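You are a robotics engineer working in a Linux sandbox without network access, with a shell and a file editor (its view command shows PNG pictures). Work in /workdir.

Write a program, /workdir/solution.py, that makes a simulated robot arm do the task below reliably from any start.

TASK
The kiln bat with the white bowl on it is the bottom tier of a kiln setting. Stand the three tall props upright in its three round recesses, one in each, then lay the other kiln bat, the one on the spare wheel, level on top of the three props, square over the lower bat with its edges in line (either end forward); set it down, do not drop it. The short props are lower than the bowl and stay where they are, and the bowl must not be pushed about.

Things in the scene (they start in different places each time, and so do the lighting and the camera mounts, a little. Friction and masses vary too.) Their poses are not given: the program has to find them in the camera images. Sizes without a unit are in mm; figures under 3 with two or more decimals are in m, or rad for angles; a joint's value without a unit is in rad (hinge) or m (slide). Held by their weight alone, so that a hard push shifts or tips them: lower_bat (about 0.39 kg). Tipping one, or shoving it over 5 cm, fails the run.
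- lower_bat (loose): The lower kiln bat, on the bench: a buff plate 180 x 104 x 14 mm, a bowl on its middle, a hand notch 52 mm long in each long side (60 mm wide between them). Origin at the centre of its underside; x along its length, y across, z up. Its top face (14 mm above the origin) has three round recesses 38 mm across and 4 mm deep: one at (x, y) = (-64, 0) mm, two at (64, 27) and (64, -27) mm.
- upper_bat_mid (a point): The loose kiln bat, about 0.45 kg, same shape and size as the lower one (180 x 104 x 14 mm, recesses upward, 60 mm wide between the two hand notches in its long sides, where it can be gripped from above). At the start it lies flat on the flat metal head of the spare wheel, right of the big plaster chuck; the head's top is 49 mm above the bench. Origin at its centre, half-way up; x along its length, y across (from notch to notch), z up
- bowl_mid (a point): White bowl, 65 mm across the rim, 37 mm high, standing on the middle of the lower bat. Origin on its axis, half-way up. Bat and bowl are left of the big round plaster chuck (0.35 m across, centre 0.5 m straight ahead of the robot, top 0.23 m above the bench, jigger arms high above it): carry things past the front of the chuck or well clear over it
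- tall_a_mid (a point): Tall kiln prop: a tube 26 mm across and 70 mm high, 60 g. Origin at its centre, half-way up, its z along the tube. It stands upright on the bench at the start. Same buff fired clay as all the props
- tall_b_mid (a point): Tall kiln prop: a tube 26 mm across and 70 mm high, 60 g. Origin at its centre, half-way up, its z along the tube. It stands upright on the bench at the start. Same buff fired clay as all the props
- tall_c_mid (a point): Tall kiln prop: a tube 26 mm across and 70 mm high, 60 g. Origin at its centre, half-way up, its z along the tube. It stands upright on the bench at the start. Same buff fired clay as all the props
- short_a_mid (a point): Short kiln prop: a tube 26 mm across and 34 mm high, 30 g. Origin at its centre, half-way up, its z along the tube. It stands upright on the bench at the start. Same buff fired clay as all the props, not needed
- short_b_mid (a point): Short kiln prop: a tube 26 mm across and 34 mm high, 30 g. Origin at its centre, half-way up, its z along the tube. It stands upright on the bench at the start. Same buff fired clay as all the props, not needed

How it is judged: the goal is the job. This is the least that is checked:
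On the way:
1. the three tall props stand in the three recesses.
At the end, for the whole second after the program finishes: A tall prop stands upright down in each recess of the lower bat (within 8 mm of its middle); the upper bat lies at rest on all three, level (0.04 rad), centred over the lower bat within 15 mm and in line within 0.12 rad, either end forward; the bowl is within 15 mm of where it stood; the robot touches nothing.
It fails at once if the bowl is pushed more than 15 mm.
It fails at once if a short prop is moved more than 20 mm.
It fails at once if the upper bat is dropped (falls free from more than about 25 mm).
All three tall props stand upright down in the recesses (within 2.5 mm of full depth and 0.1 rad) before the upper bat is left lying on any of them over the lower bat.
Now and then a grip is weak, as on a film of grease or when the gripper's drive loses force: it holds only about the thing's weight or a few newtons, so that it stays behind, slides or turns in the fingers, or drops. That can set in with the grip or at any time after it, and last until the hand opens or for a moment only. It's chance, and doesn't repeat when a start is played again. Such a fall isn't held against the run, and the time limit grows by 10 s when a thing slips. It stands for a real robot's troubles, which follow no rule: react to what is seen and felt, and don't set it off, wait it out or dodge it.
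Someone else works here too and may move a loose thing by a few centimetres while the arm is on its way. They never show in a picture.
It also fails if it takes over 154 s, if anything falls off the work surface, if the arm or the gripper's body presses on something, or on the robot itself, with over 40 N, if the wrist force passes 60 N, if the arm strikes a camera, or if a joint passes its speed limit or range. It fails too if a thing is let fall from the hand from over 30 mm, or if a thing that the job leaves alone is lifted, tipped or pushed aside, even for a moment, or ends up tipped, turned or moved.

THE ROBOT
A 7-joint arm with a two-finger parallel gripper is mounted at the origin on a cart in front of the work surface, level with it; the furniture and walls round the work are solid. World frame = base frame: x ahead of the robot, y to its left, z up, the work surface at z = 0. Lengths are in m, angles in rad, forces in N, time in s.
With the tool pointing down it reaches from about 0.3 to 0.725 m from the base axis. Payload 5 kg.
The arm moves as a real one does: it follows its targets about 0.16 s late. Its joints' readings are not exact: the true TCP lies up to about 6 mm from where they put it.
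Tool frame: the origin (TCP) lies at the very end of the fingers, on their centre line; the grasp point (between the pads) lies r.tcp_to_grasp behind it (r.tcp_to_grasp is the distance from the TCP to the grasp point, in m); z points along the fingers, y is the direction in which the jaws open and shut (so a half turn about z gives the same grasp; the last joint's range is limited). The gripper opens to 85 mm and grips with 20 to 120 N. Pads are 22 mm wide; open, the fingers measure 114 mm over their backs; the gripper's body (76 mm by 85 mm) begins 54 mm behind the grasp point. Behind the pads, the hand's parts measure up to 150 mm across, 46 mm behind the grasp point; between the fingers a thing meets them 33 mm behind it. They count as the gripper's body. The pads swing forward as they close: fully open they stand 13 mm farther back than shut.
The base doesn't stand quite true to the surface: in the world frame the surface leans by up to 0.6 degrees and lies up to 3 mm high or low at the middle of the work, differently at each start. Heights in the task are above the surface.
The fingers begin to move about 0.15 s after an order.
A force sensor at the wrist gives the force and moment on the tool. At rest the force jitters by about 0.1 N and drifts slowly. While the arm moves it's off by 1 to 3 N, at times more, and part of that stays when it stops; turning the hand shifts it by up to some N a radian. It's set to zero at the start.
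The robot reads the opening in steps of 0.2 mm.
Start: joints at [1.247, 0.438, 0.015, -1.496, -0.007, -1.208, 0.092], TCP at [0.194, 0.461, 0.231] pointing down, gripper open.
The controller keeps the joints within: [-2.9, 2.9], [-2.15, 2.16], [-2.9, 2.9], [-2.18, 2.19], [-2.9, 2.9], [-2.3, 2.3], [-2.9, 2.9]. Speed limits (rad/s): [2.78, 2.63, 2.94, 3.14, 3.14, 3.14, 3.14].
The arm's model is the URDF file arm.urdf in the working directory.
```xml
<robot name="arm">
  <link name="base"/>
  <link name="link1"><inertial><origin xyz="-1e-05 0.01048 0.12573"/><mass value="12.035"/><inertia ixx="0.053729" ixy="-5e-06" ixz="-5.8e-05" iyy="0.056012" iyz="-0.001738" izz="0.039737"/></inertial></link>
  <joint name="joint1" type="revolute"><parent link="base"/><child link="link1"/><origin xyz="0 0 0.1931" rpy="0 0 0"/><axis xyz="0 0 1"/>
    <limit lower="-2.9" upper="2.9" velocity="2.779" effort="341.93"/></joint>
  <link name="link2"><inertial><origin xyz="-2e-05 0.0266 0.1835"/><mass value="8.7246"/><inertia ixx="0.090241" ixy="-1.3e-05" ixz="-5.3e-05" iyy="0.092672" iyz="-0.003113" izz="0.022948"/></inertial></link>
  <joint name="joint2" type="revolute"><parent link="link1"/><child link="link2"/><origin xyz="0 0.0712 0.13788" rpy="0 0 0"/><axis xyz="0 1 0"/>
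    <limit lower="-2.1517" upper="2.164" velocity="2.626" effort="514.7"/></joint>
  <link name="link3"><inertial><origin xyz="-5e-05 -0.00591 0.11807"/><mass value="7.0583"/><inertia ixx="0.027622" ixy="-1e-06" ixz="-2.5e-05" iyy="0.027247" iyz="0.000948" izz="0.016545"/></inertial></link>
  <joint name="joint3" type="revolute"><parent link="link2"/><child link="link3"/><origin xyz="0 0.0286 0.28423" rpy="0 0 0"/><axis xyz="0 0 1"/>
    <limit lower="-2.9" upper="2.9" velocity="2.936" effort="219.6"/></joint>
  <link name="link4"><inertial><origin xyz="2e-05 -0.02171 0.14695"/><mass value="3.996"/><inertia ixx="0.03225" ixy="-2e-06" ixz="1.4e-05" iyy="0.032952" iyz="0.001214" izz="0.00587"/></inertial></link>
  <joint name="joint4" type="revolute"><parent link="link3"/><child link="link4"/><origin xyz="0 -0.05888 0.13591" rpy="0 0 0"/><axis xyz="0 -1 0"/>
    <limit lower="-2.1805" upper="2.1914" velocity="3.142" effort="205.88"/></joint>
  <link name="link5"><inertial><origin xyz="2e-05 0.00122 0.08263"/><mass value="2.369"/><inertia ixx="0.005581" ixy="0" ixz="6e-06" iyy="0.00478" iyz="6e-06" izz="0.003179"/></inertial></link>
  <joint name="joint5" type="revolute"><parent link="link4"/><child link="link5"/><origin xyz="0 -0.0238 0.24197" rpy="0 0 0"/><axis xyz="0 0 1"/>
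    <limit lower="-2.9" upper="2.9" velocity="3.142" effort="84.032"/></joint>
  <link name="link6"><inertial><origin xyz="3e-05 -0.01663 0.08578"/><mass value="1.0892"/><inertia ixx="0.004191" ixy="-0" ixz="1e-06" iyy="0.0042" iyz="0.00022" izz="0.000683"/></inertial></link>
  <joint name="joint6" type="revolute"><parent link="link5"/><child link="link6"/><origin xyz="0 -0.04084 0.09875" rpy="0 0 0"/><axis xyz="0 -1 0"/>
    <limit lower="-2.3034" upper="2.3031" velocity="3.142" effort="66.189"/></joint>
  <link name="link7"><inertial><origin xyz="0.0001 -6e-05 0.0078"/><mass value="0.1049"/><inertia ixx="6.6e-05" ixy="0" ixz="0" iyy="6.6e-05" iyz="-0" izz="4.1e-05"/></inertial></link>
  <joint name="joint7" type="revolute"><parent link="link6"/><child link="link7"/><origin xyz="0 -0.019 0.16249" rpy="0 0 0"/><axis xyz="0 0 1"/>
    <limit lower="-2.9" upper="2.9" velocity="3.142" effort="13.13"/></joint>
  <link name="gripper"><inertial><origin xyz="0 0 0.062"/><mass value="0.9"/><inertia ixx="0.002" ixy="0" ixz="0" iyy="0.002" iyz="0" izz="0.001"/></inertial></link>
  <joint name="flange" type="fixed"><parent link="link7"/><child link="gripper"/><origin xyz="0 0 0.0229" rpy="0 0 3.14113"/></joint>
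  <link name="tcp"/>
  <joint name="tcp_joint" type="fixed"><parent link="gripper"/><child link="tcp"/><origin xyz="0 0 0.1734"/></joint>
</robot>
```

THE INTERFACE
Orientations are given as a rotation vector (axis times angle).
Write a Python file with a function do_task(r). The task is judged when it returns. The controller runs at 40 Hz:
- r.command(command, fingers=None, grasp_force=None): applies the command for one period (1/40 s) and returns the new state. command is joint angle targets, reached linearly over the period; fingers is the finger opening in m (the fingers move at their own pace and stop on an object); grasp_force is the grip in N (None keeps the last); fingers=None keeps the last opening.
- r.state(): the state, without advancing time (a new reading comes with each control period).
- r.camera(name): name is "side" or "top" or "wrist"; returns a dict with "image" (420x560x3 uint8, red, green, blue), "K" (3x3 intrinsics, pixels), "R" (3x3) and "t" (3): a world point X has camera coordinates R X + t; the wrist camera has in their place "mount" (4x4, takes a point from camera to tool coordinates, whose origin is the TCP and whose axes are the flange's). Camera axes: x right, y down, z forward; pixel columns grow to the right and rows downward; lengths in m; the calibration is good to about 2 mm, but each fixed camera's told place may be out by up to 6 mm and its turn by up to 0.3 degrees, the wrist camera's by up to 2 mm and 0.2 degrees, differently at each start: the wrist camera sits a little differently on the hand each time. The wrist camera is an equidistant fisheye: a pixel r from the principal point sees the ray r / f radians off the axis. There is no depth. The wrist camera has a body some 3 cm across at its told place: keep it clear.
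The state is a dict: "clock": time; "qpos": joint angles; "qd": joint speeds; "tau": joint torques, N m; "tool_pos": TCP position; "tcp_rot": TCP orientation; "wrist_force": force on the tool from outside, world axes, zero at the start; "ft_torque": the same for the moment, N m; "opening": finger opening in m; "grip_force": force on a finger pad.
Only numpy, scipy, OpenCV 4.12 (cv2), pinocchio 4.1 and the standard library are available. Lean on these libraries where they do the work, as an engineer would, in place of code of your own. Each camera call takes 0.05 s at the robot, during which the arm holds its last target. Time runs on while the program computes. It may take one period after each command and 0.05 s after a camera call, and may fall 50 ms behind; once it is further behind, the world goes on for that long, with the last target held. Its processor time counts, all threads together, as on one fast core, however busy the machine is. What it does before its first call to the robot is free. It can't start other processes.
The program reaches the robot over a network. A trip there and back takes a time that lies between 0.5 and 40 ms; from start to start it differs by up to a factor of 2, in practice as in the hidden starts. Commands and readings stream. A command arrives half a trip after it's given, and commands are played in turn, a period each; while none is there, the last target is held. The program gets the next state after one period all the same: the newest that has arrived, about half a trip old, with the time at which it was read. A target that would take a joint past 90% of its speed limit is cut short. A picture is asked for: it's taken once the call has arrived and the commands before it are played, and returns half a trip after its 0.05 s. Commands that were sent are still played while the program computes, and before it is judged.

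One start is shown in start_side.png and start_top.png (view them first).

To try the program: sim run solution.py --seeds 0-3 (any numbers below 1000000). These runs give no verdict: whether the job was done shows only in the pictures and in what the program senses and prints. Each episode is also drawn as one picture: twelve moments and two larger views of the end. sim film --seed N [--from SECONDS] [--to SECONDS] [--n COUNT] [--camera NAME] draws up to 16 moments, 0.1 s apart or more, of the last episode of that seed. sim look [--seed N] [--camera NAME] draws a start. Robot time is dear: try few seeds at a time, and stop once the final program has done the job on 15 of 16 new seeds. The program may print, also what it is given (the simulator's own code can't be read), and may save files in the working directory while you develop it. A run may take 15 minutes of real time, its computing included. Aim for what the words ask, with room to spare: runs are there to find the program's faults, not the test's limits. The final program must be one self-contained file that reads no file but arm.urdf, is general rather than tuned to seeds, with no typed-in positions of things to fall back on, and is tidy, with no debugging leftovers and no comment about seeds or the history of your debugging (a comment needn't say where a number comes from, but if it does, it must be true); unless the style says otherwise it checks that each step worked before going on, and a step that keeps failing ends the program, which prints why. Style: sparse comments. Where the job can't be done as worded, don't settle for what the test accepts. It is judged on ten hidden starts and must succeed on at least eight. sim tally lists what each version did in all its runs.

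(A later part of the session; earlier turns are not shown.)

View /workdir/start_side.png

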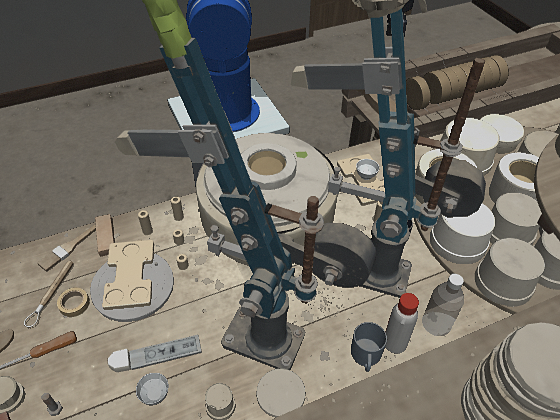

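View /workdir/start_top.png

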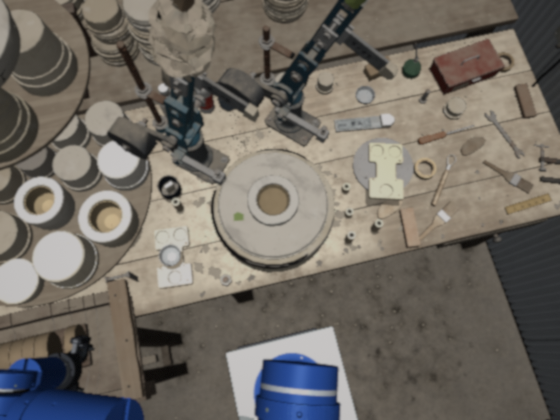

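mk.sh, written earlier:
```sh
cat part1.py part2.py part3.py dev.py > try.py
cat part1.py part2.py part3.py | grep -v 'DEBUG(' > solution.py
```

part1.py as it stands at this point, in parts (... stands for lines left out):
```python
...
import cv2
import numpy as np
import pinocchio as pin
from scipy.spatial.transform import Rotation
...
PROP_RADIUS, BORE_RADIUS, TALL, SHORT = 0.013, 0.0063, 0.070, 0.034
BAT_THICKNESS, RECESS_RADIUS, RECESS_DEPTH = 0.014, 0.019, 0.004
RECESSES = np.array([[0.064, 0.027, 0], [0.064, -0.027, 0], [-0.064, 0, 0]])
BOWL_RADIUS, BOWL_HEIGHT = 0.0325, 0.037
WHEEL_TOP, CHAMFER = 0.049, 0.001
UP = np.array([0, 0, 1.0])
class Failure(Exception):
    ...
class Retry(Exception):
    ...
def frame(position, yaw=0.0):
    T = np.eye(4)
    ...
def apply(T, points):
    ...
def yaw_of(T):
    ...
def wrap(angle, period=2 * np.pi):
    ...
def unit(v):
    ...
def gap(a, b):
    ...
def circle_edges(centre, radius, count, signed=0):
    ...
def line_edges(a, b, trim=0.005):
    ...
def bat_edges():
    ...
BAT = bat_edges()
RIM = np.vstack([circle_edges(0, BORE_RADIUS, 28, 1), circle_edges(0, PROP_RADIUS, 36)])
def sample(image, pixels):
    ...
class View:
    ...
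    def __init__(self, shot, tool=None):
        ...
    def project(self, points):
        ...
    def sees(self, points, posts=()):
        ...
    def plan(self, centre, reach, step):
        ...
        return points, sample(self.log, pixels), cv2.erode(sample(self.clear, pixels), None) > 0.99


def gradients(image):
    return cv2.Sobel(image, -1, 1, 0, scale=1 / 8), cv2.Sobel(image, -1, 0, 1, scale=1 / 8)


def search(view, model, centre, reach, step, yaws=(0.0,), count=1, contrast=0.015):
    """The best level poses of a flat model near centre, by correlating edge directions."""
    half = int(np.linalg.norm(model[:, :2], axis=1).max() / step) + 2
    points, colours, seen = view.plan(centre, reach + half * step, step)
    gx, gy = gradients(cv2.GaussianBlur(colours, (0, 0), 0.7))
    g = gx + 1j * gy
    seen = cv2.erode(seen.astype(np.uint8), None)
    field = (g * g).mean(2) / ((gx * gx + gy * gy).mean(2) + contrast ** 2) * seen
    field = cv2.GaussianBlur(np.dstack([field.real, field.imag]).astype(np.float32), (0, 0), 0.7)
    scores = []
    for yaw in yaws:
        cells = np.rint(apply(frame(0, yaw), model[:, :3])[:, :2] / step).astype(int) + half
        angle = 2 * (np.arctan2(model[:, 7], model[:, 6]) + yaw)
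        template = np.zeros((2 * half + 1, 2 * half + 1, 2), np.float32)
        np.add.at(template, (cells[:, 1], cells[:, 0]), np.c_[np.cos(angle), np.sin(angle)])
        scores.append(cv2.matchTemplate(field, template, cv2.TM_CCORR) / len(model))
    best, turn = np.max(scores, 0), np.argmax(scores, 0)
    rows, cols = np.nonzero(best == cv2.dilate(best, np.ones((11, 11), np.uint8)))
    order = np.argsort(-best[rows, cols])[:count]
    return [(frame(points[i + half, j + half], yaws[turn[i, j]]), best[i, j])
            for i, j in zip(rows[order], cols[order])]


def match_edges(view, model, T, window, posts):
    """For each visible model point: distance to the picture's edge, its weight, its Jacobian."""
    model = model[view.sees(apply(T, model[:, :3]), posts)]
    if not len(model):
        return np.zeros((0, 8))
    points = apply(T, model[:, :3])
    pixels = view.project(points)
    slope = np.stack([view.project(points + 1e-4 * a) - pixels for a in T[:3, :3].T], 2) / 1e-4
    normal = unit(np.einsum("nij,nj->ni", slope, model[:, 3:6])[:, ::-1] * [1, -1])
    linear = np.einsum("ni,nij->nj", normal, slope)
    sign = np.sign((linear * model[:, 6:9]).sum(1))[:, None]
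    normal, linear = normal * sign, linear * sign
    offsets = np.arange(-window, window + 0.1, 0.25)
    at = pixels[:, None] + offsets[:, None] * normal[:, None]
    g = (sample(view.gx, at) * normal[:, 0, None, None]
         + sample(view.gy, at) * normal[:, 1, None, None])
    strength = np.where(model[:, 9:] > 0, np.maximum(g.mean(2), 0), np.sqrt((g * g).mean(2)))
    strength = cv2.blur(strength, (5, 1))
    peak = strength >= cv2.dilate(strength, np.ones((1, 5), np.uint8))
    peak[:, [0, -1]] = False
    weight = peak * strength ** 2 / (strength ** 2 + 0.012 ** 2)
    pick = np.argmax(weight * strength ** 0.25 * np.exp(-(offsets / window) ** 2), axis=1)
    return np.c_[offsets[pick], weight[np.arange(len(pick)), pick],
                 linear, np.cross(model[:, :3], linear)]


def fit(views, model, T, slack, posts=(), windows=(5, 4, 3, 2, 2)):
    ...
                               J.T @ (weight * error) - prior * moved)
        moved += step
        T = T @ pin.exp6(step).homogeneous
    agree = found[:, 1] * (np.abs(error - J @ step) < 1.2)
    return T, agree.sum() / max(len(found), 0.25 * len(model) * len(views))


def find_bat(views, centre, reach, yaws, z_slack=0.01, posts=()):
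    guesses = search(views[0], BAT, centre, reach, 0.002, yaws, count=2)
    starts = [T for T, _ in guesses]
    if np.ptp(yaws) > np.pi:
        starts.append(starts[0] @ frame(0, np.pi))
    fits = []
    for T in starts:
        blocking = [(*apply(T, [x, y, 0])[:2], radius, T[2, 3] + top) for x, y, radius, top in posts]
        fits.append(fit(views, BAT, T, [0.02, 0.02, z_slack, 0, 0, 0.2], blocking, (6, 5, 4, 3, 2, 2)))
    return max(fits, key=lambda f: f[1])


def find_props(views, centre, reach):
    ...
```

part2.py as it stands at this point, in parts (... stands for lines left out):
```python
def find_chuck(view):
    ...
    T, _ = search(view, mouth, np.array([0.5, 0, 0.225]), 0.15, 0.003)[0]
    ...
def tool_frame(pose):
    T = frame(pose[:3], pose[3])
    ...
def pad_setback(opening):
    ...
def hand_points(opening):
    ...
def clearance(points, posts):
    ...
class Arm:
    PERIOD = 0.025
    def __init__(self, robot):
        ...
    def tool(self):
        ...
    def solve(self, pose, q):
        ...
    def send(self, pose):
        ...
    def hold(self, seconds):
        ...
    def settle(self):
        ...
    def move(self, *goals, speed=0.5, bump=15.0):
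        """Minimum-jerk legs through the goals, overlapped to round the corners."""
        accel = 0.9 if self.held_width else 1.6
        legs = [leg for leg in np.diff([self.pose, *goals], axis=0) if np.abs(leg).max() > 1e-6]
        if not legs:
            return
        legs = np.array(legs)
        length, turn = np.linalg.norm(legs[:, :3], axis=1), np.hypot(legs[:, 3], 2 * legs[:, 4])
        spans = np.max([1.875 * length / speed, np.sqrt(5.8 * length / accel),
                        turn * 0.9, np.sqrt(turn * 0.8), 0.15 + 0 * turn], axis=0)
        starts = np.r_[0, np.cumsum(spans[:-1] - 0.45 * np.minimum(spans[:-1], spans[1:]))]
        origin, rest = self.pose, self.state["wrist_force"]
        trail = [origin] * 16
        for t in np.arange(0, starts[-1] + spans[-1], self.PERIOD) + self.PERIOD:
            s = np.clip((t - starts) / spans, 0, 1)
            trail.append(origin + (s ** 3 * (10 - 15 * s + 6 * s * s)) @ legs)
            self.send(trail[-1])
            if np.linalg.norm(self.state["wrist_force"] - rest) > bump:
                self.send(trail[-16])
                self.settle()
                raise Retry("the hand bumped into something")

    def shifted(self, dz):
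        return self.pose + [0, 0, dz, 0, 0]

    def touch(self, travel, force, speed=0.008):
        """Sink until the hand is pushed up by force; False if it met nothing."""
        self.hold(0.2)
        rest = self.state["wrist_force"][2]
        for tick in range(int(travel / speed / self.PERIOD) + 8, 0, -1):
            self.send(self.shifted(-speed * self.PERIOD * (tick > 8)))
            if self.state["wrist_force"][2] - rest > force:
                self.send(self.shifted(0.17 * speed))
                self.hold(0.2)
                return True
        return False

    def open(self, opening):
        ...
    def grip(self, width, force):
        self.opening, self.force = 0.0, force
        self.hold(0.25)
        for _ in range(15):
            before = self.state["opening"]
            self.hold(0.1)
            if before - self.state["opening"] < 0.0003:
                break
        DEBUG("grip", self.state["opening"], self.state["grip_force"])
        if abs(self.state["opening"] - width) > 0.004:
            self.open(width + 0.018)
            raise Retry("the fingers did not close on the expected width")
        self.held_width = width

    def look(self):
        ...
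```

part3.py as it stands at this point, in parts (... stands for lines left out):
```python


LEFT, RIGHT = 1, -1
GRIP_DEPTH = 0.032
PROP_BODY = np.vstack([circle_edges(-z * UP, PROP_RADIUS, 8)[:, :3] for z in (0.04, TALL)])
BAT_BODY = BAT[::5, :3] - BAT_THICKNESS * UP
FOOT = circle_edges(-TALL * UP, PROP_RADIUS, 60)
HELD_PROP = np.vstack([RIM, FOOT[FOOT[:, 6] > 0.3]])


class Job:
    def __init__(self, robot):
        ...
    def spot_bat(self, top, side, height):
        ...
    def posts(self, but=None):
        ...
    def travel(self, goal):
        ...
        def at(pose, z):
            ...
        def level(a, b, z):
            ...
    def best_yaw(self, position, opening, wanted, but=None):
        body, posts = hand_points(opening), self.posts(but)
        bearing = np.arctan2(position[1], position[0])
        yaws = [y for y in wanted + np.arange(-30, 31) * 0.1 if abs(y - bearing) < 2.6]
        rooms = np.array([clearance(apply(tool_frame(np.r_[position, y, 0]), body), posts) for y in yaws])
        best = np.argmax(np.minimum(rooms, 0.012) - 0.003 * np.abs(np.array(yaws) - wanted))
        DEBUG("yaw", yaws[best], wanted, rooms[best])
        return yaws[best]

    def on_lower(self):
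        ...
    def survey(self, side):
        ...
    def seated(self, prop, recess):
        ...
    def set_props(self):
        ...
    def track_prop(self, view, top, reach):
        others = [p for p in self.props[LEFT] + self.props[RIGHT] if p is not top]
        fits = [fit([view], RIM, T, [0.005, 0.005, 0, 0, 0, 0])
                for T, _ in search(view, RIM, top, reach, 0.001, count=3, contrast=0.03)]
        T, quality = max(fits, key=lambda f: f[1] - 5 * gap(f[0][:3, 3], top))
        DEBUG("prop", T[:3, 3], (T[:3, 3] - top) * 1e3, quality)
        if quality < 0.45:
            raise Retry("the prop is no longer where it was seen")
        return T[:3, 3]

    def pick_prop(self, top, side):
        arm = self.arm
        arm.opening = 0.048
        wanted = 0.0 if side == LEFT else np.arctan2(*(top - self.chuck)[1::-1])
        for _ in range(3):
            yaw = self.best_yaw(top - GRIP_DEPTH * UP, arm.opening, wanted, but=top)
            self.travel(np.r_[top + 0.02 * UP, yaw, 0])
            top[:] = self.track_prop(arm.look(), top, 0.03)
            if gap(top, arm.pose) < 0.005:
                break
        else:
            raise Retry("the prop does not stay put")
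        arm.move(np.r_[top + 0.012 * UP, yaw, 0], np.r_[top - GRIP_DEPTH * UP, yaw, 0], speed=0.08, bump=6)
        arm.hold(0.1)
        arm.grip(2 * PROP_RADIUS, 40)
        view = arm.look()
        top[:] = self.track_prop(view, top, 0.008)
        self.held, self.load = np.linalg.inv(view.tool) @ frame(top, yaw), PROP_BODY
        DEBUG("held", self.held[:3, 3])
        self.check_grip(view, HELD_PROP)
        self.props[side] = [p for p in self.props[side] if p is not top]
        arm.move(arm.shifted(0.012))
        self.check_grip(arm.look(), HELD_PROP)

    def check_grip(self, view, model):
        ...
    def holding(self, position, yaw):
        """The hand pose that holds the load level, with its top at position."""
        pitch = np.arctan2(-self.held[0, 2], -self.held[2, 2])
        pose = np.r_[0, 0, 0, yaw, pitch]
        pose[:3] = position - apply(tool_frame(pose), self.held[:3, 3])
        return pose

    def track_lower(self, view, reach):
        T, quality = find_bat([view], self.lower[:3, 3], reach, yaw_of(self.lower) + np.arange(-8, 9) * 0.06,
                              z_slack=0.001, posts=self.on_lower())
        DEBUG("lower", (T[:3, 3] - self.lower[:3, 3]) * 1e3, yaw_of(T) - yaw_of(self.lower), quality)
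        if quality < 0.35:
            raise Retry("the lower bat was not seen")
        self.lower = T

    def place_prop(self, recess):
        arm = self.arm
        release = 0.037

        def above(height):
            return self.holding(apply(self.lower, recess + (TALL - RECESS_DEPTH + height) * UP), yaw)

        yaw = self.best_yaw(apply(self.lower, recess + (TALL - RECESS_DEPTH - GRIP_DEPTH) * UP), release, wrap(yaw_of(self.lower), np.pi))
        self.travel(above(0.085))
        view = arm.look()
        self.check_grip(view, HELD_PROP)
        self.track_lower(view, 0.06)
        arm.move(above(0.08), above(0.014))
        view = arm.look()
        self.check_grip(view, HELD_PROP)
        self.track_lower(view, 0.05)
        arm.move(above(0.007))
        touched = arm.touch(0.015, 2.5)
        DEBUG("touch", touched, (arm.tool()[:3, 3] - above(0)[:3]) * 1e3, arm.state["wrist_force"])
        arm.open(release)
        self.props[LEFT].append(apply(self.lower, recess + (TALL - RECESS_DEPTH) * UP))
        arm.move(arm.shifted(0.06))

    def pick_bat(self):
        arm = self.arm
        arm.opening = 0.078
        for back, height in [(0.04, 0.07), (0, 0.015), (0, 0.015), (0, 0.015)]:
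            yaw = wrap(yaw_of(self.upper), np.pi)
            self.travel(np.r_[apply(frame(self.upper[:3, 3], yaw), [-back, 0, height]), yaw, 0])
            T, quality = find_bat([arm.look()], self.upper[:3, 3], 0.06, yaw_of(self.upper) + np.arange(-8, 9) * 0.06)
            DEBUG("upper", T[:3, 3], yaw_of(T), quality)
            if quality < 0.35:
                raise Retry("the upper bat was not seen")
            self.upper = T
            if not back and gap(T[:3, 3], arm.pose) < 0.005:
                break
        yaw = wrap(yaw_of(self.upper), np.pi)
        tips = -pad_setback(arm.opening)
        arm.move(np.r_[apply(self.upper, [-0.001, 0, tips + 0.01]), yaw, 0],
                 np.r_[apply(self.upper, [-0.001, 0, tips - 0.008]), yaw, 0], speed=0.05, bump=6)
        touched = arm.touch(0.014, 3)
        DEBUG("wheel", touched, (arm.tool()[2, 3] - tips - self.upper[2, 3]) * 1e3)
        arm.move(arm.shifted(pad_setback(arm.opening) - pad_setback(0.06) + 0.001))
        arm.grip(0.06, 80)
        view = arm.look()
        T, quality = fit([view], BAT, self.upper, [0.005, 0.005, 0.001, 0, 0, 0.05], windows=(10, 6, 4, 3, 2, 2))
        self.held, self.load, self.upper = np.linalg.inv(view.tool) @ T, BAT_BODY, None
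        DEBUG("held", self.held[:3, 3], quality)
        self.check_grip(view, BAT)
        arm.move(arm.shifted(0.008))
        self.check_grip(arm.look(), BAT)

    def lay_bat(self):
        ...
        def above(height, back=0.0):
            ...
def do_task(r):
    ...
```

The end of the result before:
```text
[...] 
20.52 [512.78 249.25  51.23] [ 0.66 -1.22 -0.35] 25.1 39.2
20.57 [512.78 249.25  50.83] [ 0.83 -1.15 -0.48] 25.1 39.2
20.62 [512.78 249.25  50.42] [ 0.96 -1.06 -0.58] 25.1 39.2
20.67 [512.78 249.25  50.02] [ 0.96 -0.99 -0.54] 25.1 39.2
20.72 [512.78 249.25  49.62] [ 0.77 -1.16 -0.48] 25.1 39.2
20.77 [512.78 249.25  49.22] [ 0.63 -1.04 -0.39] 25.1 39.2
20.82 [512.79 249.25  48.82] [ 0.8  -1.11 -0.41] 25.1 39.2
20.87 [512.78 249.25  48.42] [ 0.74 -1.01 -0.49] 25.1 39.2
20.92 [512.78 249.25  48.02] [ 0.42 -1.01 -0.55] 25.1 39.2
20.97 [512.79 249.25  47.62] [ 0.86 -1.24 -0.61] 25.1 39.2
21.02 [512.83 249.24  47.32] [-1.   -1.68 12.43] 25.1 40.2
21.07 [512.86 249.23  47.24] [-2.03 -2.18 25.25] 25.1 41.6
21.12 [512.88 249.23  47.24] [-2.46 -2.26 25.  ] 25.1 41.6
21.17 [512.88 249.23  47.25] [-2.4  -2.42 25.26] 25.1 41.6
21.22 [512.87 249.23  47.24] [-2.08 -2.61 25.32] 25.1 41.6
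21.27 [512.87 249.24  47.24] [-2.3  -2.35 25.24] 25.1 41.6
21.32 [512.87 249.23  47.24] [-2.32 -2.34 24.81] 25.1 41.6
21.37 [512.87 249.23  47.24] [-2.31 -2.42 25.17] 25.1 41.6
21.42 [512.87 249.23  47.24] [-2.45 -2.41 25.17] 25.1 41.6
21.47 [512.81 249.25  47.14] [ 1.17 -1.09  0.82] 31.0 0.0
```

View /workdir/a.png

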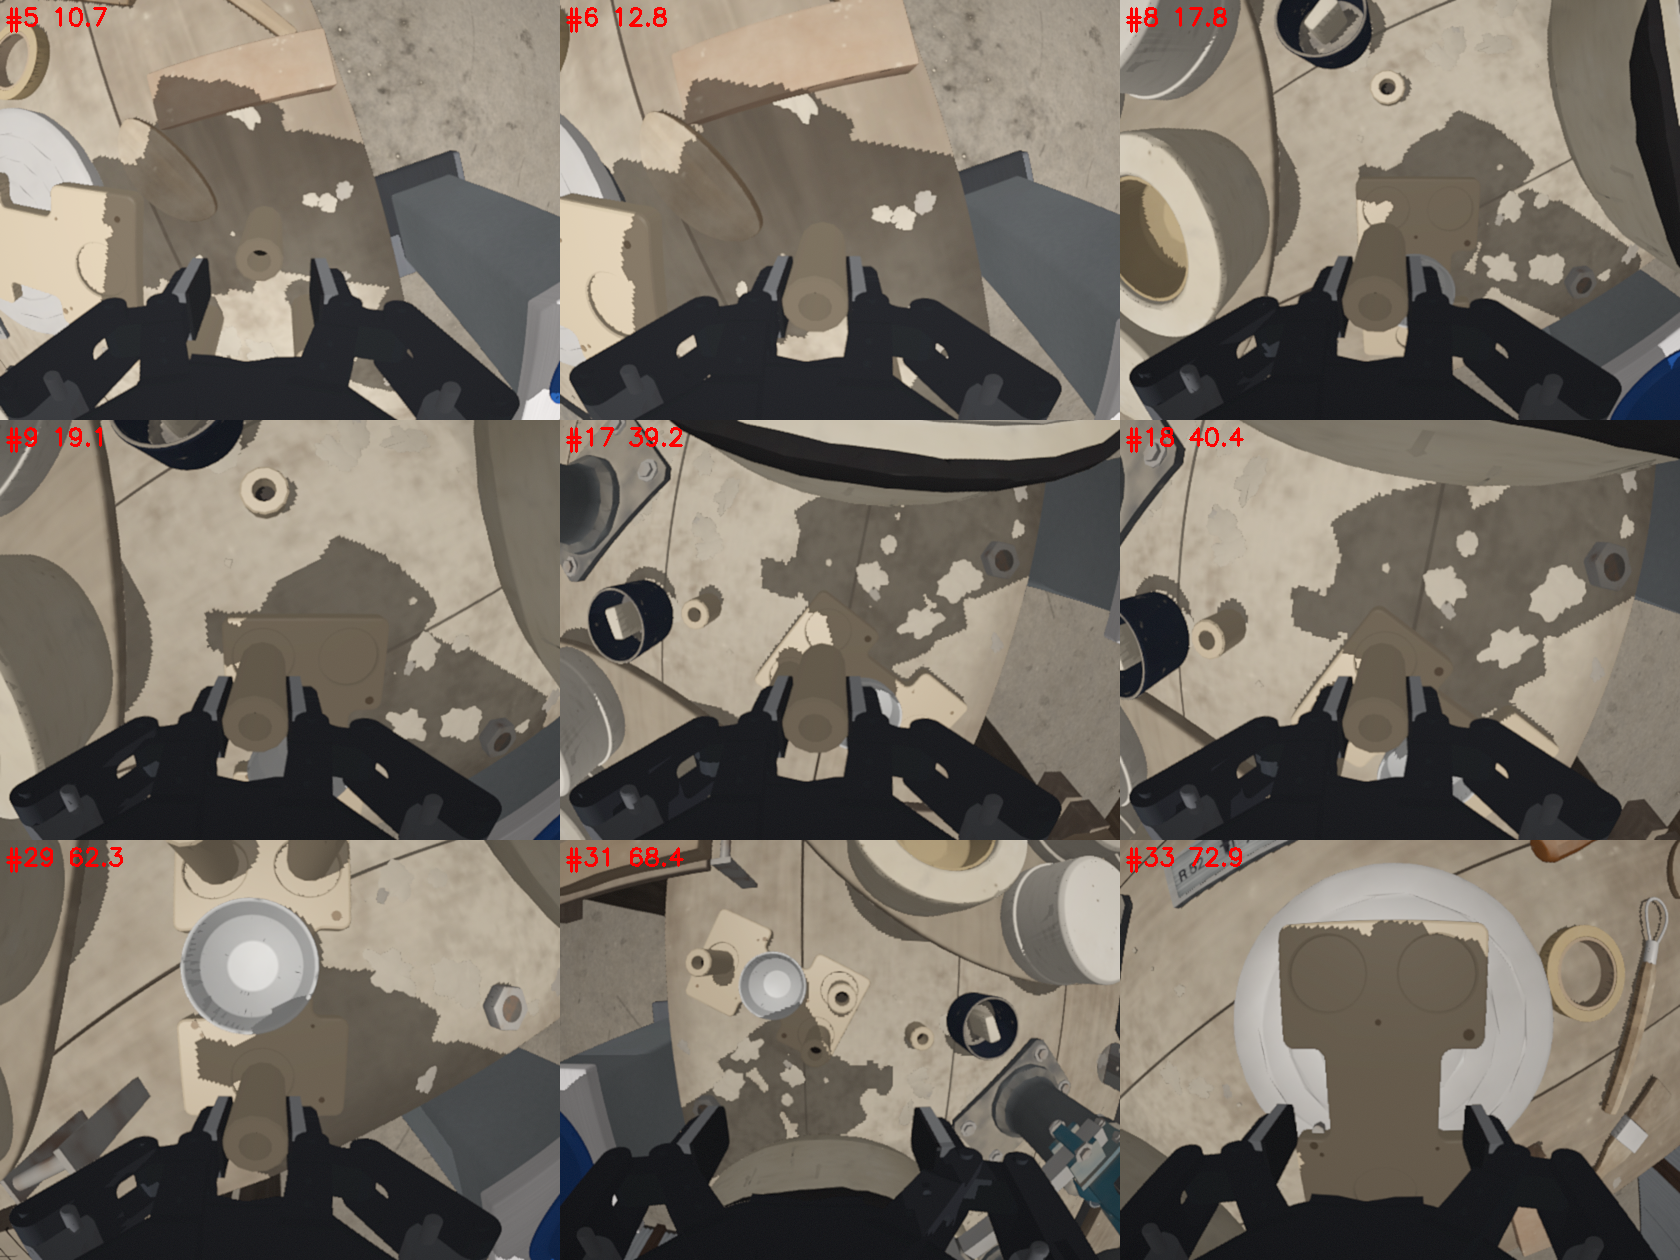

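```bash
cd /workdir; cat > ed.py <<'E'
def rep(f,a,b):
    s=open(f).read();assert s.count(a)==1,(f,a,s.count(a));open(f,'w').write(s.replace(a,b))
def between(f,a,b,new):
    s=open(f).read();i=s.index(a);j=s.index(b,i) if b else len(s);open(f,'w').write(s[:i]+new+s[j:])
E
python3 - <<'E'
from ed import *
rep('part1.py','0.012 ** 2','0.007 ** 2')
rep('part1.py','contrast=0.015','contrast=0.01')
between('part2.py','    def touch(','    def open(','''    def touch(self, travel, force, speed=0.005):
        """Sink until the hand is pushed up by force; False if it met nothing."""
        self.hold(0.25)
        rest = self.state["wrist_force"][2]
        for tick in range(int(travel / speed / self.PERIOD) + 8, 0, -1):
            self.send(self.shifted(-speed * self.PERIOD * (tick > 8)))
            if self.state["wrist_force"][2] - rest > force:
                self.send(self.shifted(0.3 * speed))
                self.hold(0.1)
                return True
        return False

''')
between('part2.py','    def grip(','        for _ in range(15)','''    def grip(self, width):
        """Close slowly and lightly: the pads swing forward and press the load on its support."""
        self.force = 22
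        while self.opening > width - 0.008:
            self.opening -= 0.0012
            self.send(self.pose)
        self.opening = 0.0
''')
rep('part2.py','''            if np.linalg.norm(self.state["wrist_force"] - rest) > bump:''','''            force = self.state["wrist_force"]
            if min(np.linalg.norm(force - rest), np.linalg.norm(force)) > bump:''')
rep('part3.py','''            top[:] = self.track_prop(arm.look(), top, 0.03)''','''            hover = arm.look()
            top[:] = self.track_prop(hover, top, 0.03)''')
between('part3.py','        arm.hold(0.1)\n        arm.grip','        self.held, self.load = np','''        T, quality = fit([hover, arm.look()], HELD_PROP, frame(top, yaw), [0.005] * 3 + [0] * 3)
        DEBUG("stereo", (T[:3, 3] - top) * 1e3, quality)
        top[:] = T[:3, 3]
        arm.grip(2 * PROP_RADIUS)
        view = arm.look()
        top[:] = self.track_prop(view, top, 0.008)
''')
rep('part3.py','''        arm.move(arm.shifted(0.012))
''','''        arm.move(arm.shifted(0.012))
        arm.force = 45
''')
rep('part3.py','''        arm.move(arm.shifted(0.008))
''','''        arm.move(arm.shifted(0.008))
        arm.hold(0.2)
        arm.force = 80
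''')
rep('part3.py','count=3, contrast=0.03','count=3')
rep('part3.py','np.minimum(rooms, 0.012)','np.minimum(rooms, 0.01)')
rep('part3.py','release = 0.037','release = 0.035')
rep('part3.py','''        arm.move(arm.shifted(pad_setback(arm.opening) - pad_setback(0.06) + 0.001))
        arm.grip(0.06, 80)
''','''        z = arm.tool()[2, 3] + pad_setback(arm.opening) - pad_setback(0.06) + 0.002
        arm.move(arm.shifted(z - arm.pose[2]))
        arm.settle()
        DEBUG("raised", (arm.tool()[2, 3] - z) * 1e3)
        arm.grip(0.06)
''')
between('part3.py','    def track_lower','    def place_prop','''    def track_lower(self, view):
        """Bring the lower bat's pose up to date from a close, partly hidden view."""
        posts = self.on_lower()
        x, y, z = apply(np.linalg.inv(self.lower) @ view.tool, self.held[:3, 3])
        posts.append((x, y, PROP_RADIUS, z))
        near, quality = fit([view], BAT, self.lower, [0.002, 0.002, 0, 0, 0, 0.002], placed(posts, self.lower))
        far, rival = find_bat([view], self.lower[:3, 3], 0.06, yaw_of(self.lower) + TURNS, 0, posts)
        T = far if rival > quality + 0.1 else near
        DEBUG("lower", (T[:3, 3] - self.lower[:3, 3]) * 1e3, yaw_of(T) - yaw_of(self.lower), quality, rival)
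        if max(quality, rival) < 0.35:
            raise Retry("the lower bat was not seen")
        self.lower = T

''')
rep('part3.py','track_lower(view, 0.06)','track_lower(view)');rep('part3.py','track_lower(view, 0.05)','track_lower(view)')
rep('part3.py','GRIP_DEPTH = 0.032\n','GRIP_DEPTH = 0.030\nTURNS = np.arange(-10, 11) * 0.06\n')
rep('part3.py','arm.move(above(0.007))','arm.move(above(0.006))')
between('part1.py','    fits = []\n    for T in starts','    return max(fits','''    slack = [0.02, 0.02, z_slack, 0, 0, 0.2]
    fits = [fit(views, BAT, T, slack, placed(posts, T), (6, 5, 4, 3, 2, 2)) for T in starts]
''')
rep('part1.py','def find_bat(','''def placed(posts, T):
    return [(*apply(T, [x, y, 0])[:2], radius, T[2, 3] + top) for x, y, radius, top in posts]


def find_bat(''')
E
sh mk.sh; time sim run try.py --seeds 0-3 > o.txt; cut -c1-170 o.txt | grep -v -e ' props ' -e spot
```

```text
seed 0: ran (117.04 s, 2.38 s of it while the program computed)
  peaks (forces smoothed over 0.04 s; joint_speed as a share of its limit): {'wrist_N': 45.14, 'joint_speed': 0.69}
  printed:
    3.8 #2 lower [0.4437 0.254  0.0155] -0.484 0.9302
    3.8 #2 on lower []
    8.9 #4 yaw -1.9121 -1.9121 0.0225
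    10.7 #5 prop [ 0.3942 -0.3614  0.0647] [1.8 3.  0. ] 0.9101
    12.2 #6 stereo [-0.3 -0.3  1.9] 0.8173
    12.9 #6 grip 0.0253 21.8867
    13.3 #7 prop [ 0.3938 -0.3617  0.0666] [-0.0298  0.0783  0.    ] 0.7249
    13.3 #7 held [ 0.0006  0.0005 -0.0317]
    13.3 #7 inhand [ 0.2 -0.   0.4 -0.6  3.7  0. ] 0.7786 21.8864 [-1.  -1.4  8.1]
    14.1 #8 inhand [ 0.7 -0.1  1.4  0.1  6.7  0. ] 0.8509 44.1216 [-0.5 -1.7 -0.5]
    14.1 #8 yaw -0.484 -0.484 0.0207
    18.3 #9 inhand [ 0.2 -0.1  0.4 -1.4  8.  -0. ] 0.8494 44.496 [ 0.8 -1.3 -0.5]
    18.4 #9 lower [-0.7  1.4  0. ] -0.0002 0.7935 0.7913
    19.7 #10 inhand [ 0.4 -0.1  0.7  0.5  6.3 -0. ] 0.8166 44.493 [ 0.6482 -0.7781 -0.3993]
    19.7 #10 lower [-0.2446  0.0432  0.    ] 0.0 0.8183 0.8413
    22.1 #10 touch True [ 0.2 -0.3 -1.6] [-0.6 -1.6 17.1]
    26.4 #12 lower [0.4436 0.2541 0.0151] -0.4839 0.9059
    26.4 #12 on lower [[0.0661, 0.0249, 0.013, 0.0654]]
    31.5 #14 yaw -2.0405 -2.0405 0.0182
    33.2 #15 prop [ 0.3869 -0.2843  0.0704] [-0.1  0.8 -0. ] 0.7266
    34.7 #16 stereo [ 0.7  1.2 -3. ] 0.7705
    35.5 #16 grip 0.0253 21.7594
    35.8 #17 prop [ 0.3871 -0.2827  0.0674] [-0.5251  0.4248  0.    ] 0.7015
    35.8 #17 held [-0.002   0.0005 -0.0267]
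    35.8 #17 inhand [ 1.3 -0.2  2.8  0.6 11.2 -0. ] 0.7933 21.7596 [-0.7 -1.5  5.9]
    36.6 #18 inhand [ 1.  -0.2  2.   1.9  9.9 -0. ] 0.8101 44.4637 [-0.4 -1.6 -0.3]
    36.6 #18 yaw -1.3839 -0.4839 0.0126
    40.4 #19 inhand [ 0.3 -0.1  0.3  1.   9.  -0. ] 0.8647 44.666 [-0.  -1.6 -0.2]
    40.5 #19 lower [-0.3  2.3  0. ] 0.0002 0.8059 0.8484
    41.6 #20 inhand [ 0.9 -0.2  1.8  1.3  9.2  0. ] 0.8922 44.6777 [ 0.1 -1.4 -0.7]
    41.7 #20 lower [-0.24    0.4736  0.    ] 0.0002 0.8337 0.5424
    44.0 #20 touch True [ 0.6 -0.3 -1.1] [-0.7 -1.6 18.9]
    49.2 #22 lower [0.4434 0.2542 0.0141] -0.482 0.9089
    49.2 #22 on lower [[0.0662, -0.0301, 0.013, 0.0658], [0.0666, 0.025, 0.013, 0.0648]]
    54.3 #24 yaw -1.7029 -1.7029 0.0112
    55.5 #25 prop [ 0.4666 -0.301   0.0666] [-0.5545  0.113   0.    ] 0.873
    57.0 #26 stereo [0.1475 0.2638 0.7014] 0.7388
    57.8 #26 grip 0.0253 21.9132
    58.1 #27 prop [ 0.4659 -0.3005  0.0673] [-0.8  0.2  0. ] 0.7349
    58.1 #27 held [-0.001   0.0005 -0.0304]
    58.1 #27 inhand [ 1.1 -0.1  2.5  1.7 13.2  0. ] 0.7687 21.9132 [-0.4 -1.7  5.4]
    58.9 #28 inhand [ 0.4 -0.1  0.8  1.9  7.9 -0. ] 0.6973 44.1248 [-0.  -1.5 -0.6]
    58.9 #28 yaw -0.482 -0.482 0.0233
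    63.1 #29 inhand [ 0.6 -0.1  1.4  2.4 13.6  0. ] 0.9583 44.4945 [ 0.9 -0.8 -0.3]
    63.2 #29 lower [-0.3  1.4  0. ] 0.0001 0.8703 0.8665
    64.3 #30 inhand [ 0.9 -0.1  1.9  2.6 11.   0. ] 0.8908 44.4931 [ 0.7 -1.  -0.3]
    64.4 #30 lower [ 0.6887 -0.3076  0.    ] -0.0003 0.7109 0.7455
    66.2 #30 touch True [-0.4113  0.1715  0.5996] [-1.7 -1.8 20.1]
    70.5 #32 lower [0.4438 0.2542 0.0137] -0.483 0.9062
    70.5 #32 on lower [[0.0657, -0.03, 0.013, 0.0678], [-0.0633, -0.0017, 0.013, 0.0683], [0.066, 0.025, 0.013, 0.0675]]
    73.9 #33 upper [ 0.5498 -0.4183  0.0624] -0.497 0.9273
    74.8 #34 upper [ 0.5501 -0.4187  0.0622] -0.4973 0.8841
    77.5 #34 wheel True -13.6865
    78.0 #34 raised -7.1939
    78.7 #34 grip 0.0736 18.4055
    78.8 #34 RETRY the fingers did not close on the expected width
    87.2 #38 lower [0.4437 0.254  0.0133] -0.4834 0.876
    87.2 #38 on lower [[0.0661, -0.03, 0.013, 0.0665], [0.0661, 0.0249, 0.013, 0.0669], [-0.0633, -0.0014, 0.013, 0.0685]]
    90.6 #39 upper [ 0.5484 -0.4182  0.0623] -0.4977 0.9307
    91.6 #40 upper [ 0.5487 -0.4187  0.0621] -0.498 0.8941
    94.3 #40 wheel True -13.5929
    94.8 #40 raised -7.1922
    95.4 #40 grip 0.077 17.4142
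    95.4 #40 RETRY the fingers did not close on the expected width
    103.8 #44 lower [0.4437 0.254  0.0133] -0.4836 0.8785
    103.8 #44 on lower [[0.0661, -0.03, 0.013, 0.0667], [-0.0633, -0.0015, 0.013, 0.0686], [0.0662, 0.0249, 0.013, 0.0668]]
    107.2 #45 upper [ 0.5484 -0.4182  0.0624] -0.4979 0.937
    108.3 #46 upper [ 0.5486 -0.4186  0.0626] -0.4975 0.8884
    111.0 #46 wheel True -14.0366
    111.5 #46 raised -7.1928
    112.2 #46 grip 0.077 16.9171
    112.2 #46 RETRY the fingers did not close on the expected width
    id 85117
seed 1: ran (108.58 s, 2.26 s of it while the program computed)
  peaks (forces smoothed over 0.04 s; joint_speed as a share of its limit): {'wrist_N': 50.12, 'joint_speed': 0.68}
  printed:
    3.7 #2 lower [0.4372 0.2815 0.0107] 0.5401 0.8928
    3.7 #2 on lower []
    3.7 #2 yaw 0.0 0.0 0.04
    5.7 #3 prop [0.6076 0.2063 0.0647] [-1.6  3.6  0. ] 0.9359
    7.2 #4 stereo [-0.6376  0.1777 -0.6041] 0.755
    7.9 #4 grip 0.0253 21.8677
    8.3 #5 prop [0.607  0.2073 0.0641] [-0.0012  0.7807  0.    ] 0.6756
    8.3 #5 held [-0.0009 -0.0017 -0.029 ]
    8.3 #5 inhand [ 0.8 -0.1  1.5 -1.3 18.5  0.1] 0.8193 21.8668 [-1.5 -0.2  7.1]
    9.1 #6 inhand [ 0.8 -0.1  1.2  4.4 -1.2 -0. ] 0.8065 44.1227 [-0.9  0.1 -0.7]
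    9.1 #6 yaw 0.5401 0.5401 0.0207
    10.9 #7 inhand [ 0.3 -0.2  0.3 -0.9 14.1  0. ] 0.8309 44.2169 [-0.2488 -0.0108 -0.6116]
    10.9 #7 lower [ 1.3  1.5 -0. ] 0.0003 0.9126 0.9124
    12.1 #8 inhand [ 1.7 -0.4  3.5 -0.8 22.1 -0. ] 0.8176 44.2572 [-0.1588 -0.2357 -0.489 ]
    12.2 #8 lower [0.3919 0.181  0.    ] 0.0001 0.8861 0.9167
    14.5 #8 touch True [ 0.4 -0.  -1.5] [-1.5 -0.8 13.9]
    18.2 #10 lower [0.437  0.2816 0.0104] 0.5405 0.878
    18.2 #10 on lower [[0.0667, 0.026, 0.013, 0.0669]]
    23.3 #12 yaw -1.866 -1.866 0.0166
    25.1 #13 prop [ 0.401  -0.3575  0.0651] [1.5 2.  0. ] 0.8998
    26.5 #14 stereo [-0.2 -0.2  1.5] 0.7326
    27.3 #14 grip 0.0253 21.7447
    27.6 #15 prop [ 0.4023 -0.358   0.0666] [ 1.6 -0.3  0. ] 0.7941
    27.6 #15 held [-0.0004 -0.0016 -0.0312]
    27.6 #15 inhand [ 0.4 -0.2  0.8 -5.4  2.3  0. ] 0.8743 21.7444 [-2.3  1.9  9.9]
    28.4 #16 inhand [ 0.2 -0.1  0.2 -3.4 -3.9  0. ] 0.762 44.1578 [-0.8  1.1 -0.5]
    28.4 #16 yaw -0.3595 0.5405 0.013
    32.6 #17 inhand [ 0.6 -0.1  1.2 -2.5  0.6 -0. ] 0.8695 44.4456 [-1.   0.1 -0.3]
    32.7 #17 lower [1.9 2.5 0. ] -0.0002 0.834 0.8336
    33.8 #18 inhand [ 1.2 -0.3  2.5 -1.6 -6.4  0. ] 0.8856 44.4426 [-0.7647  0.0985 -0.5576]
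    33.9 #18 lower [ 0.1227 -0.0954  0.    ] 0.0001 0.8741 0.3406
    36.1 #18 touch True [ 0.7 -0.6 -1.1] [-1.  -1.8 12.5]
    40.4 #20 lower [0.437  0.2815 0.0102] 0.5403 0.8517
    40.4 #20 on lower [[0.0674, 0.0261, 0.013, 0.0646], [0.0658, -0.0302, 0.013, 0.064]]
    45.5 #22 yaw -2.0383 -2.0383 0.0264
    47.2 #23 prop [ 0.3816 -0.2746  0.0693] [-0.12   -0.6117 -0.    ] 0.8316
    48.7 #24 stereo [ 0.5  0.9 -1.9] 0.8234
    49.4 #24 grip 0.0253 21.5867
    49.8 #25 prop [ 0.3836 -0.2741  0.0673] [ 1.5 -0.5  0. ] 0.8137
    49.8 #25 held [-0.002  -0.0016 -0.0278]
    49.8 #25 inhand [ 0.2 -0.2  0.3 -6.4  0.9  0. ] 0.9024 21.5868 [-2.5  2.3 11.2]
    50.6 #26 inhand [ 0.5 -0.2  0.8 -2.9 -0.9 -0. ] 0.8653 44.496 [-0.8  1.  -0.5]
    50.6 #26 yaw 0.5403 0.5403 0.0233
    55.1 #27 inhand [ 1.3 -0.3  2.6 -2.8  5.2 -0. ] 0.9115 44.7936 [-0.4089 -0.013  -0.1949]
    55.1 #27 lower [ 0.3  1.6 -0. ] -0.0001 0.9263 0.9263
    56.3 #28 inhand [ 1.3 -0.3  2.6 -2.2  5.9 -0. ] 0.8129 44.7939 [-0.6228 -0.1901 -0.2844]
    56.4 #28 lower [0.612 0.029 0.   ] 0.0002 0.8235 0.8282
    58.1 #28 touch True [-0.4  1.   1. ] [ 0.4 -0.5 17.2]
    61.6 #30 lower [0.4374 0.2815 0.0092] 0.5399 0.8288
    61.6 #30 on lower [[-0.0614, 0.0001, 0.013, 0.0682], [0.0671, 0.0261, 0.013, 0.0662], [0.0655, -0.03, 0.013, 0.0671]]
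    65.1 #31 upper [ 0.5505 -0.4347  0.061 ] -0.1223 0.9179
    66.1 #32 upper [ 0.5514 -0.4347  0.061 ] -0.1231 0.8483
    68.7 #32 wheel True -13.5088
    69.2 #32 raised -7.1855
    69.9 #32 grip 0.0708 17.361
    70.1 #32 RETRY the fingers did not close on the expected width
    78.5 #36 lower [0.4372 0.2816 0.009 ] 0.5393 0.8496
    78.5 #36 on lower [[-0.0616, 0.0002, 0.013, 0.0676], [0.0673, 0.0262, 0.013, 0.0653], [0.0661, -0.0303, 0.013, 0.0642]]
    81.9 #37 upper [ 0.5503 -0.4319  0.061 ] -0.1271 0.9332
    82.9 #38 upper [ 0.5512 -0.4323  0.061 ] -0.1251 0.8571
    85.6 #38 wheel True -13.4957
    86.1 #38 raised -7.1863
    86.7 #38 grip 0.0736 16.4302
    86.9 #38 RETRY the fingers did not close on the expected width
    95.3 #42 lower [0.4372 0.2815 0.009 ] 0.539 0.8273
    95.3 #42 on lower [[-0.0616, 0.0002, 0.013, 0.0676], [0.0673, 0.0263, 0.013, 0.0652], [0.0661, -0.0302, 0.013, 0.0641]]
    98.7 #43 upper [ 0.5498 -0.43    0.061 ] -0.1265 0.9231
    99.7 #44 upper [ 0.5507 -0.4304  0.061 ] -0.1263 0.8525
    102.4 #44 wheel True -13.534
    102.8 #44 raised -7.1809
    103.5 #44 grip 0.0696 21.9488
    103.8 #44 RETRY the fingers did not close on the expected width
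    id 13181
seed 2: ran (115.76 s, 2.41 s of it while the program computed)
  peaks (forces smoothed over 0.04 s; joint_speed as a share of its limit): {'wrist_N': 42.57, 'joint_speed': 0.7}; upsets: ['tall_a was moved 19 mm at 9.6 s']
  printed:
    3.8 #2 lower [0.4295 0.2552 0.0127] -0.4026 0.9387
    3.8 #2 on lower []
    9.0 #4 yaw -1.9552 -1.9552 0.025
    10.8 #5 prop [ 0.4079 -0.3628  0.0593] [21.  -6.3 -0. ] 0.8864
    10.8 #5 yaw -1.9552 -1.9552 0.0109
    11.5 #6 prop [ 0.4077 -0.3629  0.0593] [-0.117  -0.0633 -0.    ] 0.8369
    13.0 #7 stereo [-0.5  0.   1.6] 0.7131
    13.8 #7 grip 0.0253 21.9845
    14.1 #8 prop [ 0.408  -0.3628  0.061 ] [0.7738 0.0284 0.    ] 0.8065
    14.1 #8 held [ 0.0002  0.     -0.0315]
    14.1 #8 inhand [ 0.7 -0.1  1.3 -1.1  4.4 -0. ] 0.9143 21.9845 [-0.9  0.8  7.2]
    14.9 #9 inhand [ 0.7 -0.1  1.2 -0.1  4.5  0. ] 0.9213 44.1208 [-0.4476  0.122  -0.675 ]
    14.9 #9 yaw -0.4026 -0.4026 0.0207
    18.9 #10 inhand [ 0.8 -0.1  1.4 -1.9 11.1 -0. ] 0.9154 44.5021 [-0.2467  0.1259 -0.4786]
    19.0 #10 lower [-1.6  1.2  0. ] -0.0001 0.9314 0.557
    20.2 #11 inhand [ 1.  -0.1  1.8 -3.2  9.1 -0. ] 0.9145 44.4985 [-0.2707 -0.0921 -0.5928]
    20.3 #11 lower [-0.2464  0.3678 -0.    ] 0.0 0.9284 0.9206
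    22.9 #11 touch True [-0.3  0.5 -3.3] [-2.2 -0.4 14.9]
    27.1 #13 lower [0.4295 0.2552 0.0124] -0.402 0.9257
    27.1 #13 on lower [[0.0666, 0.0252, 0.013, 0.0616]]
    32.2 #15 yaw -2.1147 -2.1147 0.0219
    34.0 #16 prop [ 0.383  -0.2738  0.0597] [4.3 0.2 0. ] 0.8157
    35.5 #17 stereo [-0.2  0.2  1.4] 0.731
    36.2 #17 grip 0.0253 21.7081
    36.6 #18 prop [ 0.3834 -0.2736  0.0611] [ 0.6798 -0.044   0.    ] 0.7406
    36.6 #18 held [ 0.0001 -0.0001 -0.0313]
    36.6 #18 inhand [ 1.  -0.2  1.8 -2.2  4.6 -0. ] 0.923 21.7076 [-1.5  1.2  9.8]
    37.4 #19 inhand [ 0.9 -0.2  1.6 -0.6  3.5  0. ] 0.8788 44.1195 [-0.587   0.226  -0.5493]
    37.4 #19 yaw -1.202 -0.402 0.0102
    41.5 #20 inhand [ 0.9 -0.1  1.6 -1.7  6.9  0. ] 0.9298 44.4611 [-0.2849 -0.0409 -0.6358]
    41.5 #20 lower [-1.4  2.5 -0. ] -0.0031 0.638 0.9006
    42.8 #21 inhand [ 1.8 -0.2  3.5 -2.9  9.4 -0. ] 0.9122 44.4607 [-0.3298 -0.0432 -0.487 ]
    42.8 #21 lower [0.1222 0.305  0.    ] -0.0 0.9415 0.2979
    45.6 #21 touch True [ 0.  -0.1 -3.9] [-2.6  0.1 17.9]
    50.7 #23 lower [0.4294 0.2553 0.0121] -0.4013 0.9202
    50.7 #23 on lower [[0.0659, -0.0301, 0.013, 0.0661], [0.0647, 0.0254, 0.013, 0.0679]]
    55.9 #25 yaw -1.7227 -1.7227 0.0156
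    57.4 #26 prop [ 0.4687 -0.2978  0.0602] [0.3 1.2 0. ] 0.7755
    58.9 #27 stereo [0.  0.1 1.2] 0.724
    59.6 #27 grip 0.0253 21.838
    60.0 #28 prop [ 0.4692 -0.2972  0.0614] [0.4679 0.5031 0.    ] 0.8153
    60.0 #28 held [-0.0002 -0.     -0.031 ]
    60.0 #28 inhand [ 1.  -0.2  1.5 -2.8  3.5 -0. ] 0.8428 21.8375 [-2.2 -0.6 10.3]
    60.8 #29 inhand [ 0.4 -0.1  0.5 -2.  -0.   0. ] 0.822 44.1199 [-0.5217  0.418  -0.6299]
    60.8 #29 yaw -0.4013 -0.4013 0.0233
    64.9 #30 inhand [ 1.  -0.1  1.6 -2.7 10.7  0. ] 0.9289 44.4953 [-0.2285  0.1115 -0.5158]
    65.0 #30 lower [-1.6  0.7  0. ] -0.0005 0.9225 0.9217
    66.2 #31 inhand [ 1.2 -0.2  1.8 -4.2  9.9  0. ] 0.942 44.4953 [-0.0405  0.1588 -0.6469]
    66.2 #31 lower [0.5246 0.2783 0.    ] -0.0003 0.9234 0.9242
    68.8 #31 touch True [-0.3 -0.4 -2.7] [-2.6 -0.4 20.8]
    72.9 #33 lower [0.4297 0.2552 0.0124] -0.4024 0.8649
    72.9 #33 on lower [[-0.0625, -0.003, 0.013, 0.0653], [0.0657, -0.0299, 0.013, 0.067]]
    78.2 #35 RETRY no loose tall prop was found
    85.9 #39 lower [0.4296 0.2552 0.0121] -0.402 0.9028
    85.9 #39 on lower [[-0.0629, -0.0032, 0.013, 0.0648], [0.0658, -0.0301, 0.013, 0.0663], [0.0665, 0.0251, 0.013, 0.062]]
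    89.4 #40 upper [ 0.5439 -0.424   0.0578] -0.3969 0.9608
    90.4 #41 upper [ 0.5443 -0.424   0.0577] -0.3963 0.9097
    92.9 #41 wheel True -12.7658
    93.3 #41 raised -7.196
    94.0 #41 grip 0.0743 17.5993
    94.2 #41 RETRY the fingers did not close on the expected width
    102.6 #45 lower [0.4295 0.2552 0.0119] -0.4018 0.8942
    102.6 #45 on lower [[-0.0629, -0.0032, 0.013, 0.0648], [0.0659, -0.0301, 0.013, 0.0662], [0.0647, 0.0254, 0.013, 0.0677]]
    106.0 #46 upper [ 0.5424 -0.4247  0.0577] -0.3983 0.9475
    107.0 #47 upper [ 0.5431 -0.4245  0.0578] -0.3966 0.9173
    109.5 #47 wheel True -12.9044
    110.0 #47 raised -7.189
    110.7 #47 grip 0.0733 19.4297
    110.9 #47 RETRY the fingers did not close on the expected width
    id 72961
seed 3: stopped at 64.60 s: the arm or the gripper's body pressed on something with over 40 N (arm wrist1 on jigger_b_c31) (64.6 s, 1.73 s of it while the program compute
  peaks (forces smoothed over 0.04 s; joint_speed as a share of its limit): {'wrist_N': 23.04, 'joint_speed': 0.7}; upsets: ['tall_a was moved 25 mm at 2.1 s']
  printed:
    3.7 #2 lower [0.4211 0.254  0.009 ] 0.1382 0.875
    3.7 #2 on lower []
    3.7 #2 yaw 0.0 0.0 0.0725
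    5.8 #3 prop [0.5849 0.2356 0.0673] [-0.2146  0.3465 -0.    ] 0.6821
    7.2 #4 stereo [-0.058   0.0676  0.0936] 0.7453
    8.1 #4 grip 0.0253 21.7371
    8.5 #5 prop [0.5846 0.2345 0.0674] [-0.2 -1.2  0. ] 0.723
    8.5 #5 held [-0.0007  0.0001 -0.0297]
    8.5 #5 inhand [ 1.  -0.1  1.8  1.3  6.2 -0. ] 0.8048 21.737 [-0.6 -0.5  5.8]
    9.3 #6 inhand [ 0.8 -0.1  1.5  1.6  4.9  0. ] 0.8568 44.1287 [-0.1 -0.5 -0.9]
    9.3 #6 yaw 0.1382 0.1382 0.0207
    10.8 #7 inhand [ 0.8 -0.1  1.3  1.6  3.6  0. ] 0.8373 44.1999 [-0.1 -0.  -0.9]
    10.9 #7 lower [0.9 0.1 0. ] -0.0001 0.8117 0.8169
    12.0 #8 inhand [ 0.7 -0.   1.2  1.3  3.9  0. ] 0.8165 44.2136 [-0.1554 -0.3064 -0.7708]
    12.1 #8 lower [-0.0196 -0.2101  0.    ] -0.0 0.8591 0.859
    13.8 #8 touch True [-0.1  0.9  1.6] [-1.8 -0.4 15.3]
    17.6 #10 lower [0.4211 0.2539 0.0086] 0.1367 0.8364
    17.6 #10 on lower [[0.0663, 0.0285, 0.013, 0.0622]]
    22.8 #12 yaw -1.8863 -1.8863 0.0216
    24.5 #13 prop [ 0.3973 -0.36    0.0602] [ 1.3  2.1 -0. ] 0.8641
    26.0 #14 stereo [ 0.  -0.   1.2] 0.7604
    26.9 #14 grip 0.0253 21.8361
    27.2 #15 prop [ 0.3972 -0.3602  0.0615] [-0.143  -0.1442  0.    ] 0.688
    27.2 #15 held [-0.0003 -0.0001 -0.0309]
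    27.2 #15 inhand [ 0.2 -0.1  0.4  1.7  5.6  0. ] 0.765 21.8358 [0.4 0.1 4.6]
    28.0 #16 inhand [ 0.4 -0.1  0.7  1.7  5.6 -0. ] 0.7542 44.1229 [-0.4412 -0.0821 -0.6603]
    28.0 #16 yaw 0.1367 0.1367 0.0096
    31.9 #17 inhand [ 1.4 -0.2  3.2  2.5 12.5  0. ] 0.8648 44.4954 [ 0.  -0.1 -1. ]
    32.0 #17 lower [0.471  0.2831 0.    ] 0.0002 0.797 0.7984
    33.2 #18 inhand [ 0.8 -0.1  1.8  2.6  8.9  0. ] 0.8633 44.4914 [ 0.2709 -0.3438 -0.6893]
    33.2 #18 lower [-0.2303  0.0238  0.    ] 0.0 0.734 0.7508
    35.3 #18 touch True [-0.0631  0.1805 -0.5124] [-2.6 -0.  15.5]
    39.2 #20 lower [0.4209 0.2538 0.0083] 0.1374 0.8559
    39.2 #20 on lower [[0.0649, 0.0283, 0.013, 0.0687], [0.0648, -0.0269, 0.013, 0.0664]]
    44.4 #22 yaw -1.7126 -1.7126 0.0167
    45.9 #23 prop [ 0.4585 -0.3003  0.0626] [-0.175   0.6113  0.    ] 0.7648
    47.4 #24 stereo [0.0708 0.1278 0.3736] 0.7203
    48.3 #24 grip 0.0253 21.8109
    48.7 #25 prop [ 0.4587 -0.3003  0.063 ] [ 0.1657 -0.112   0.    ] 0.713
    48.7 #25 held [ 0.     -0.     -0.0303]
    48.7 #25 inhand [ 0.5 -0.1  1.1  1.8  7.8  0. ] 0.7621 21.8108 [-0.8  0.1  8.3]
    49.5 #26 inhand [ 0.9 -0.2  2.   3.7 10.9  0. ] 0.7799 44.1858 [-0.1999 -0.2852 -0.325 ]
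    49.5 #26 yaw 0.1374 0.1374 0.0233
    53.6 #27 inhand [ 0.2  0.   0.5  2.8  6.8 -0. ] 0.813 44.5485 [ 0.1802 -0.1604 -0.6594]
    53.7 #27 lower [0.7455 0.1418 0.    ] -0.0005 0.8895 0.9004
    54.8 #28 inhand [ 0.2 -0.   0.4  3.2  7.1 -0. ] 0.8177 44.5458 [ 0.0969 -0.1722 -0.1517]
    54.9 #28 lower [0.8 0.1 0. ] -0.0002 0.8485 0.8319
    57.0 #28 touch True [-0.083   0.2657 -0.5107] [-3.2 -0.  23.1]
    60.8 #30 lower [0.4213 0.254  0.0084] 0.1374 0.8854
    60.8 #30 on lower [[-0.0632, 0.0003, 0.013, 0.0667], [0.0645, -0.0266, 0.013, 0.0691], [0.0645, 0.0281, 0.013, 0.0708]]
    64.2 #31 upper [ 0.5543 -0.4348  0.0589] -0.1382 0.9233
    id 19683
seed 0 drawn, picture: /workdir/pics/film_13_0.png
seed 1 drawn, picture: /workdir/pics/film_13_1.png
seed 2 drawn, picture: /workdir/pics/film_13_2.png
seed 3 drawn, picture: /workdir/pics/film_13_3.png
4 run

real	1m54.691s
user	0m0.022s
sys	0m0.011s
```

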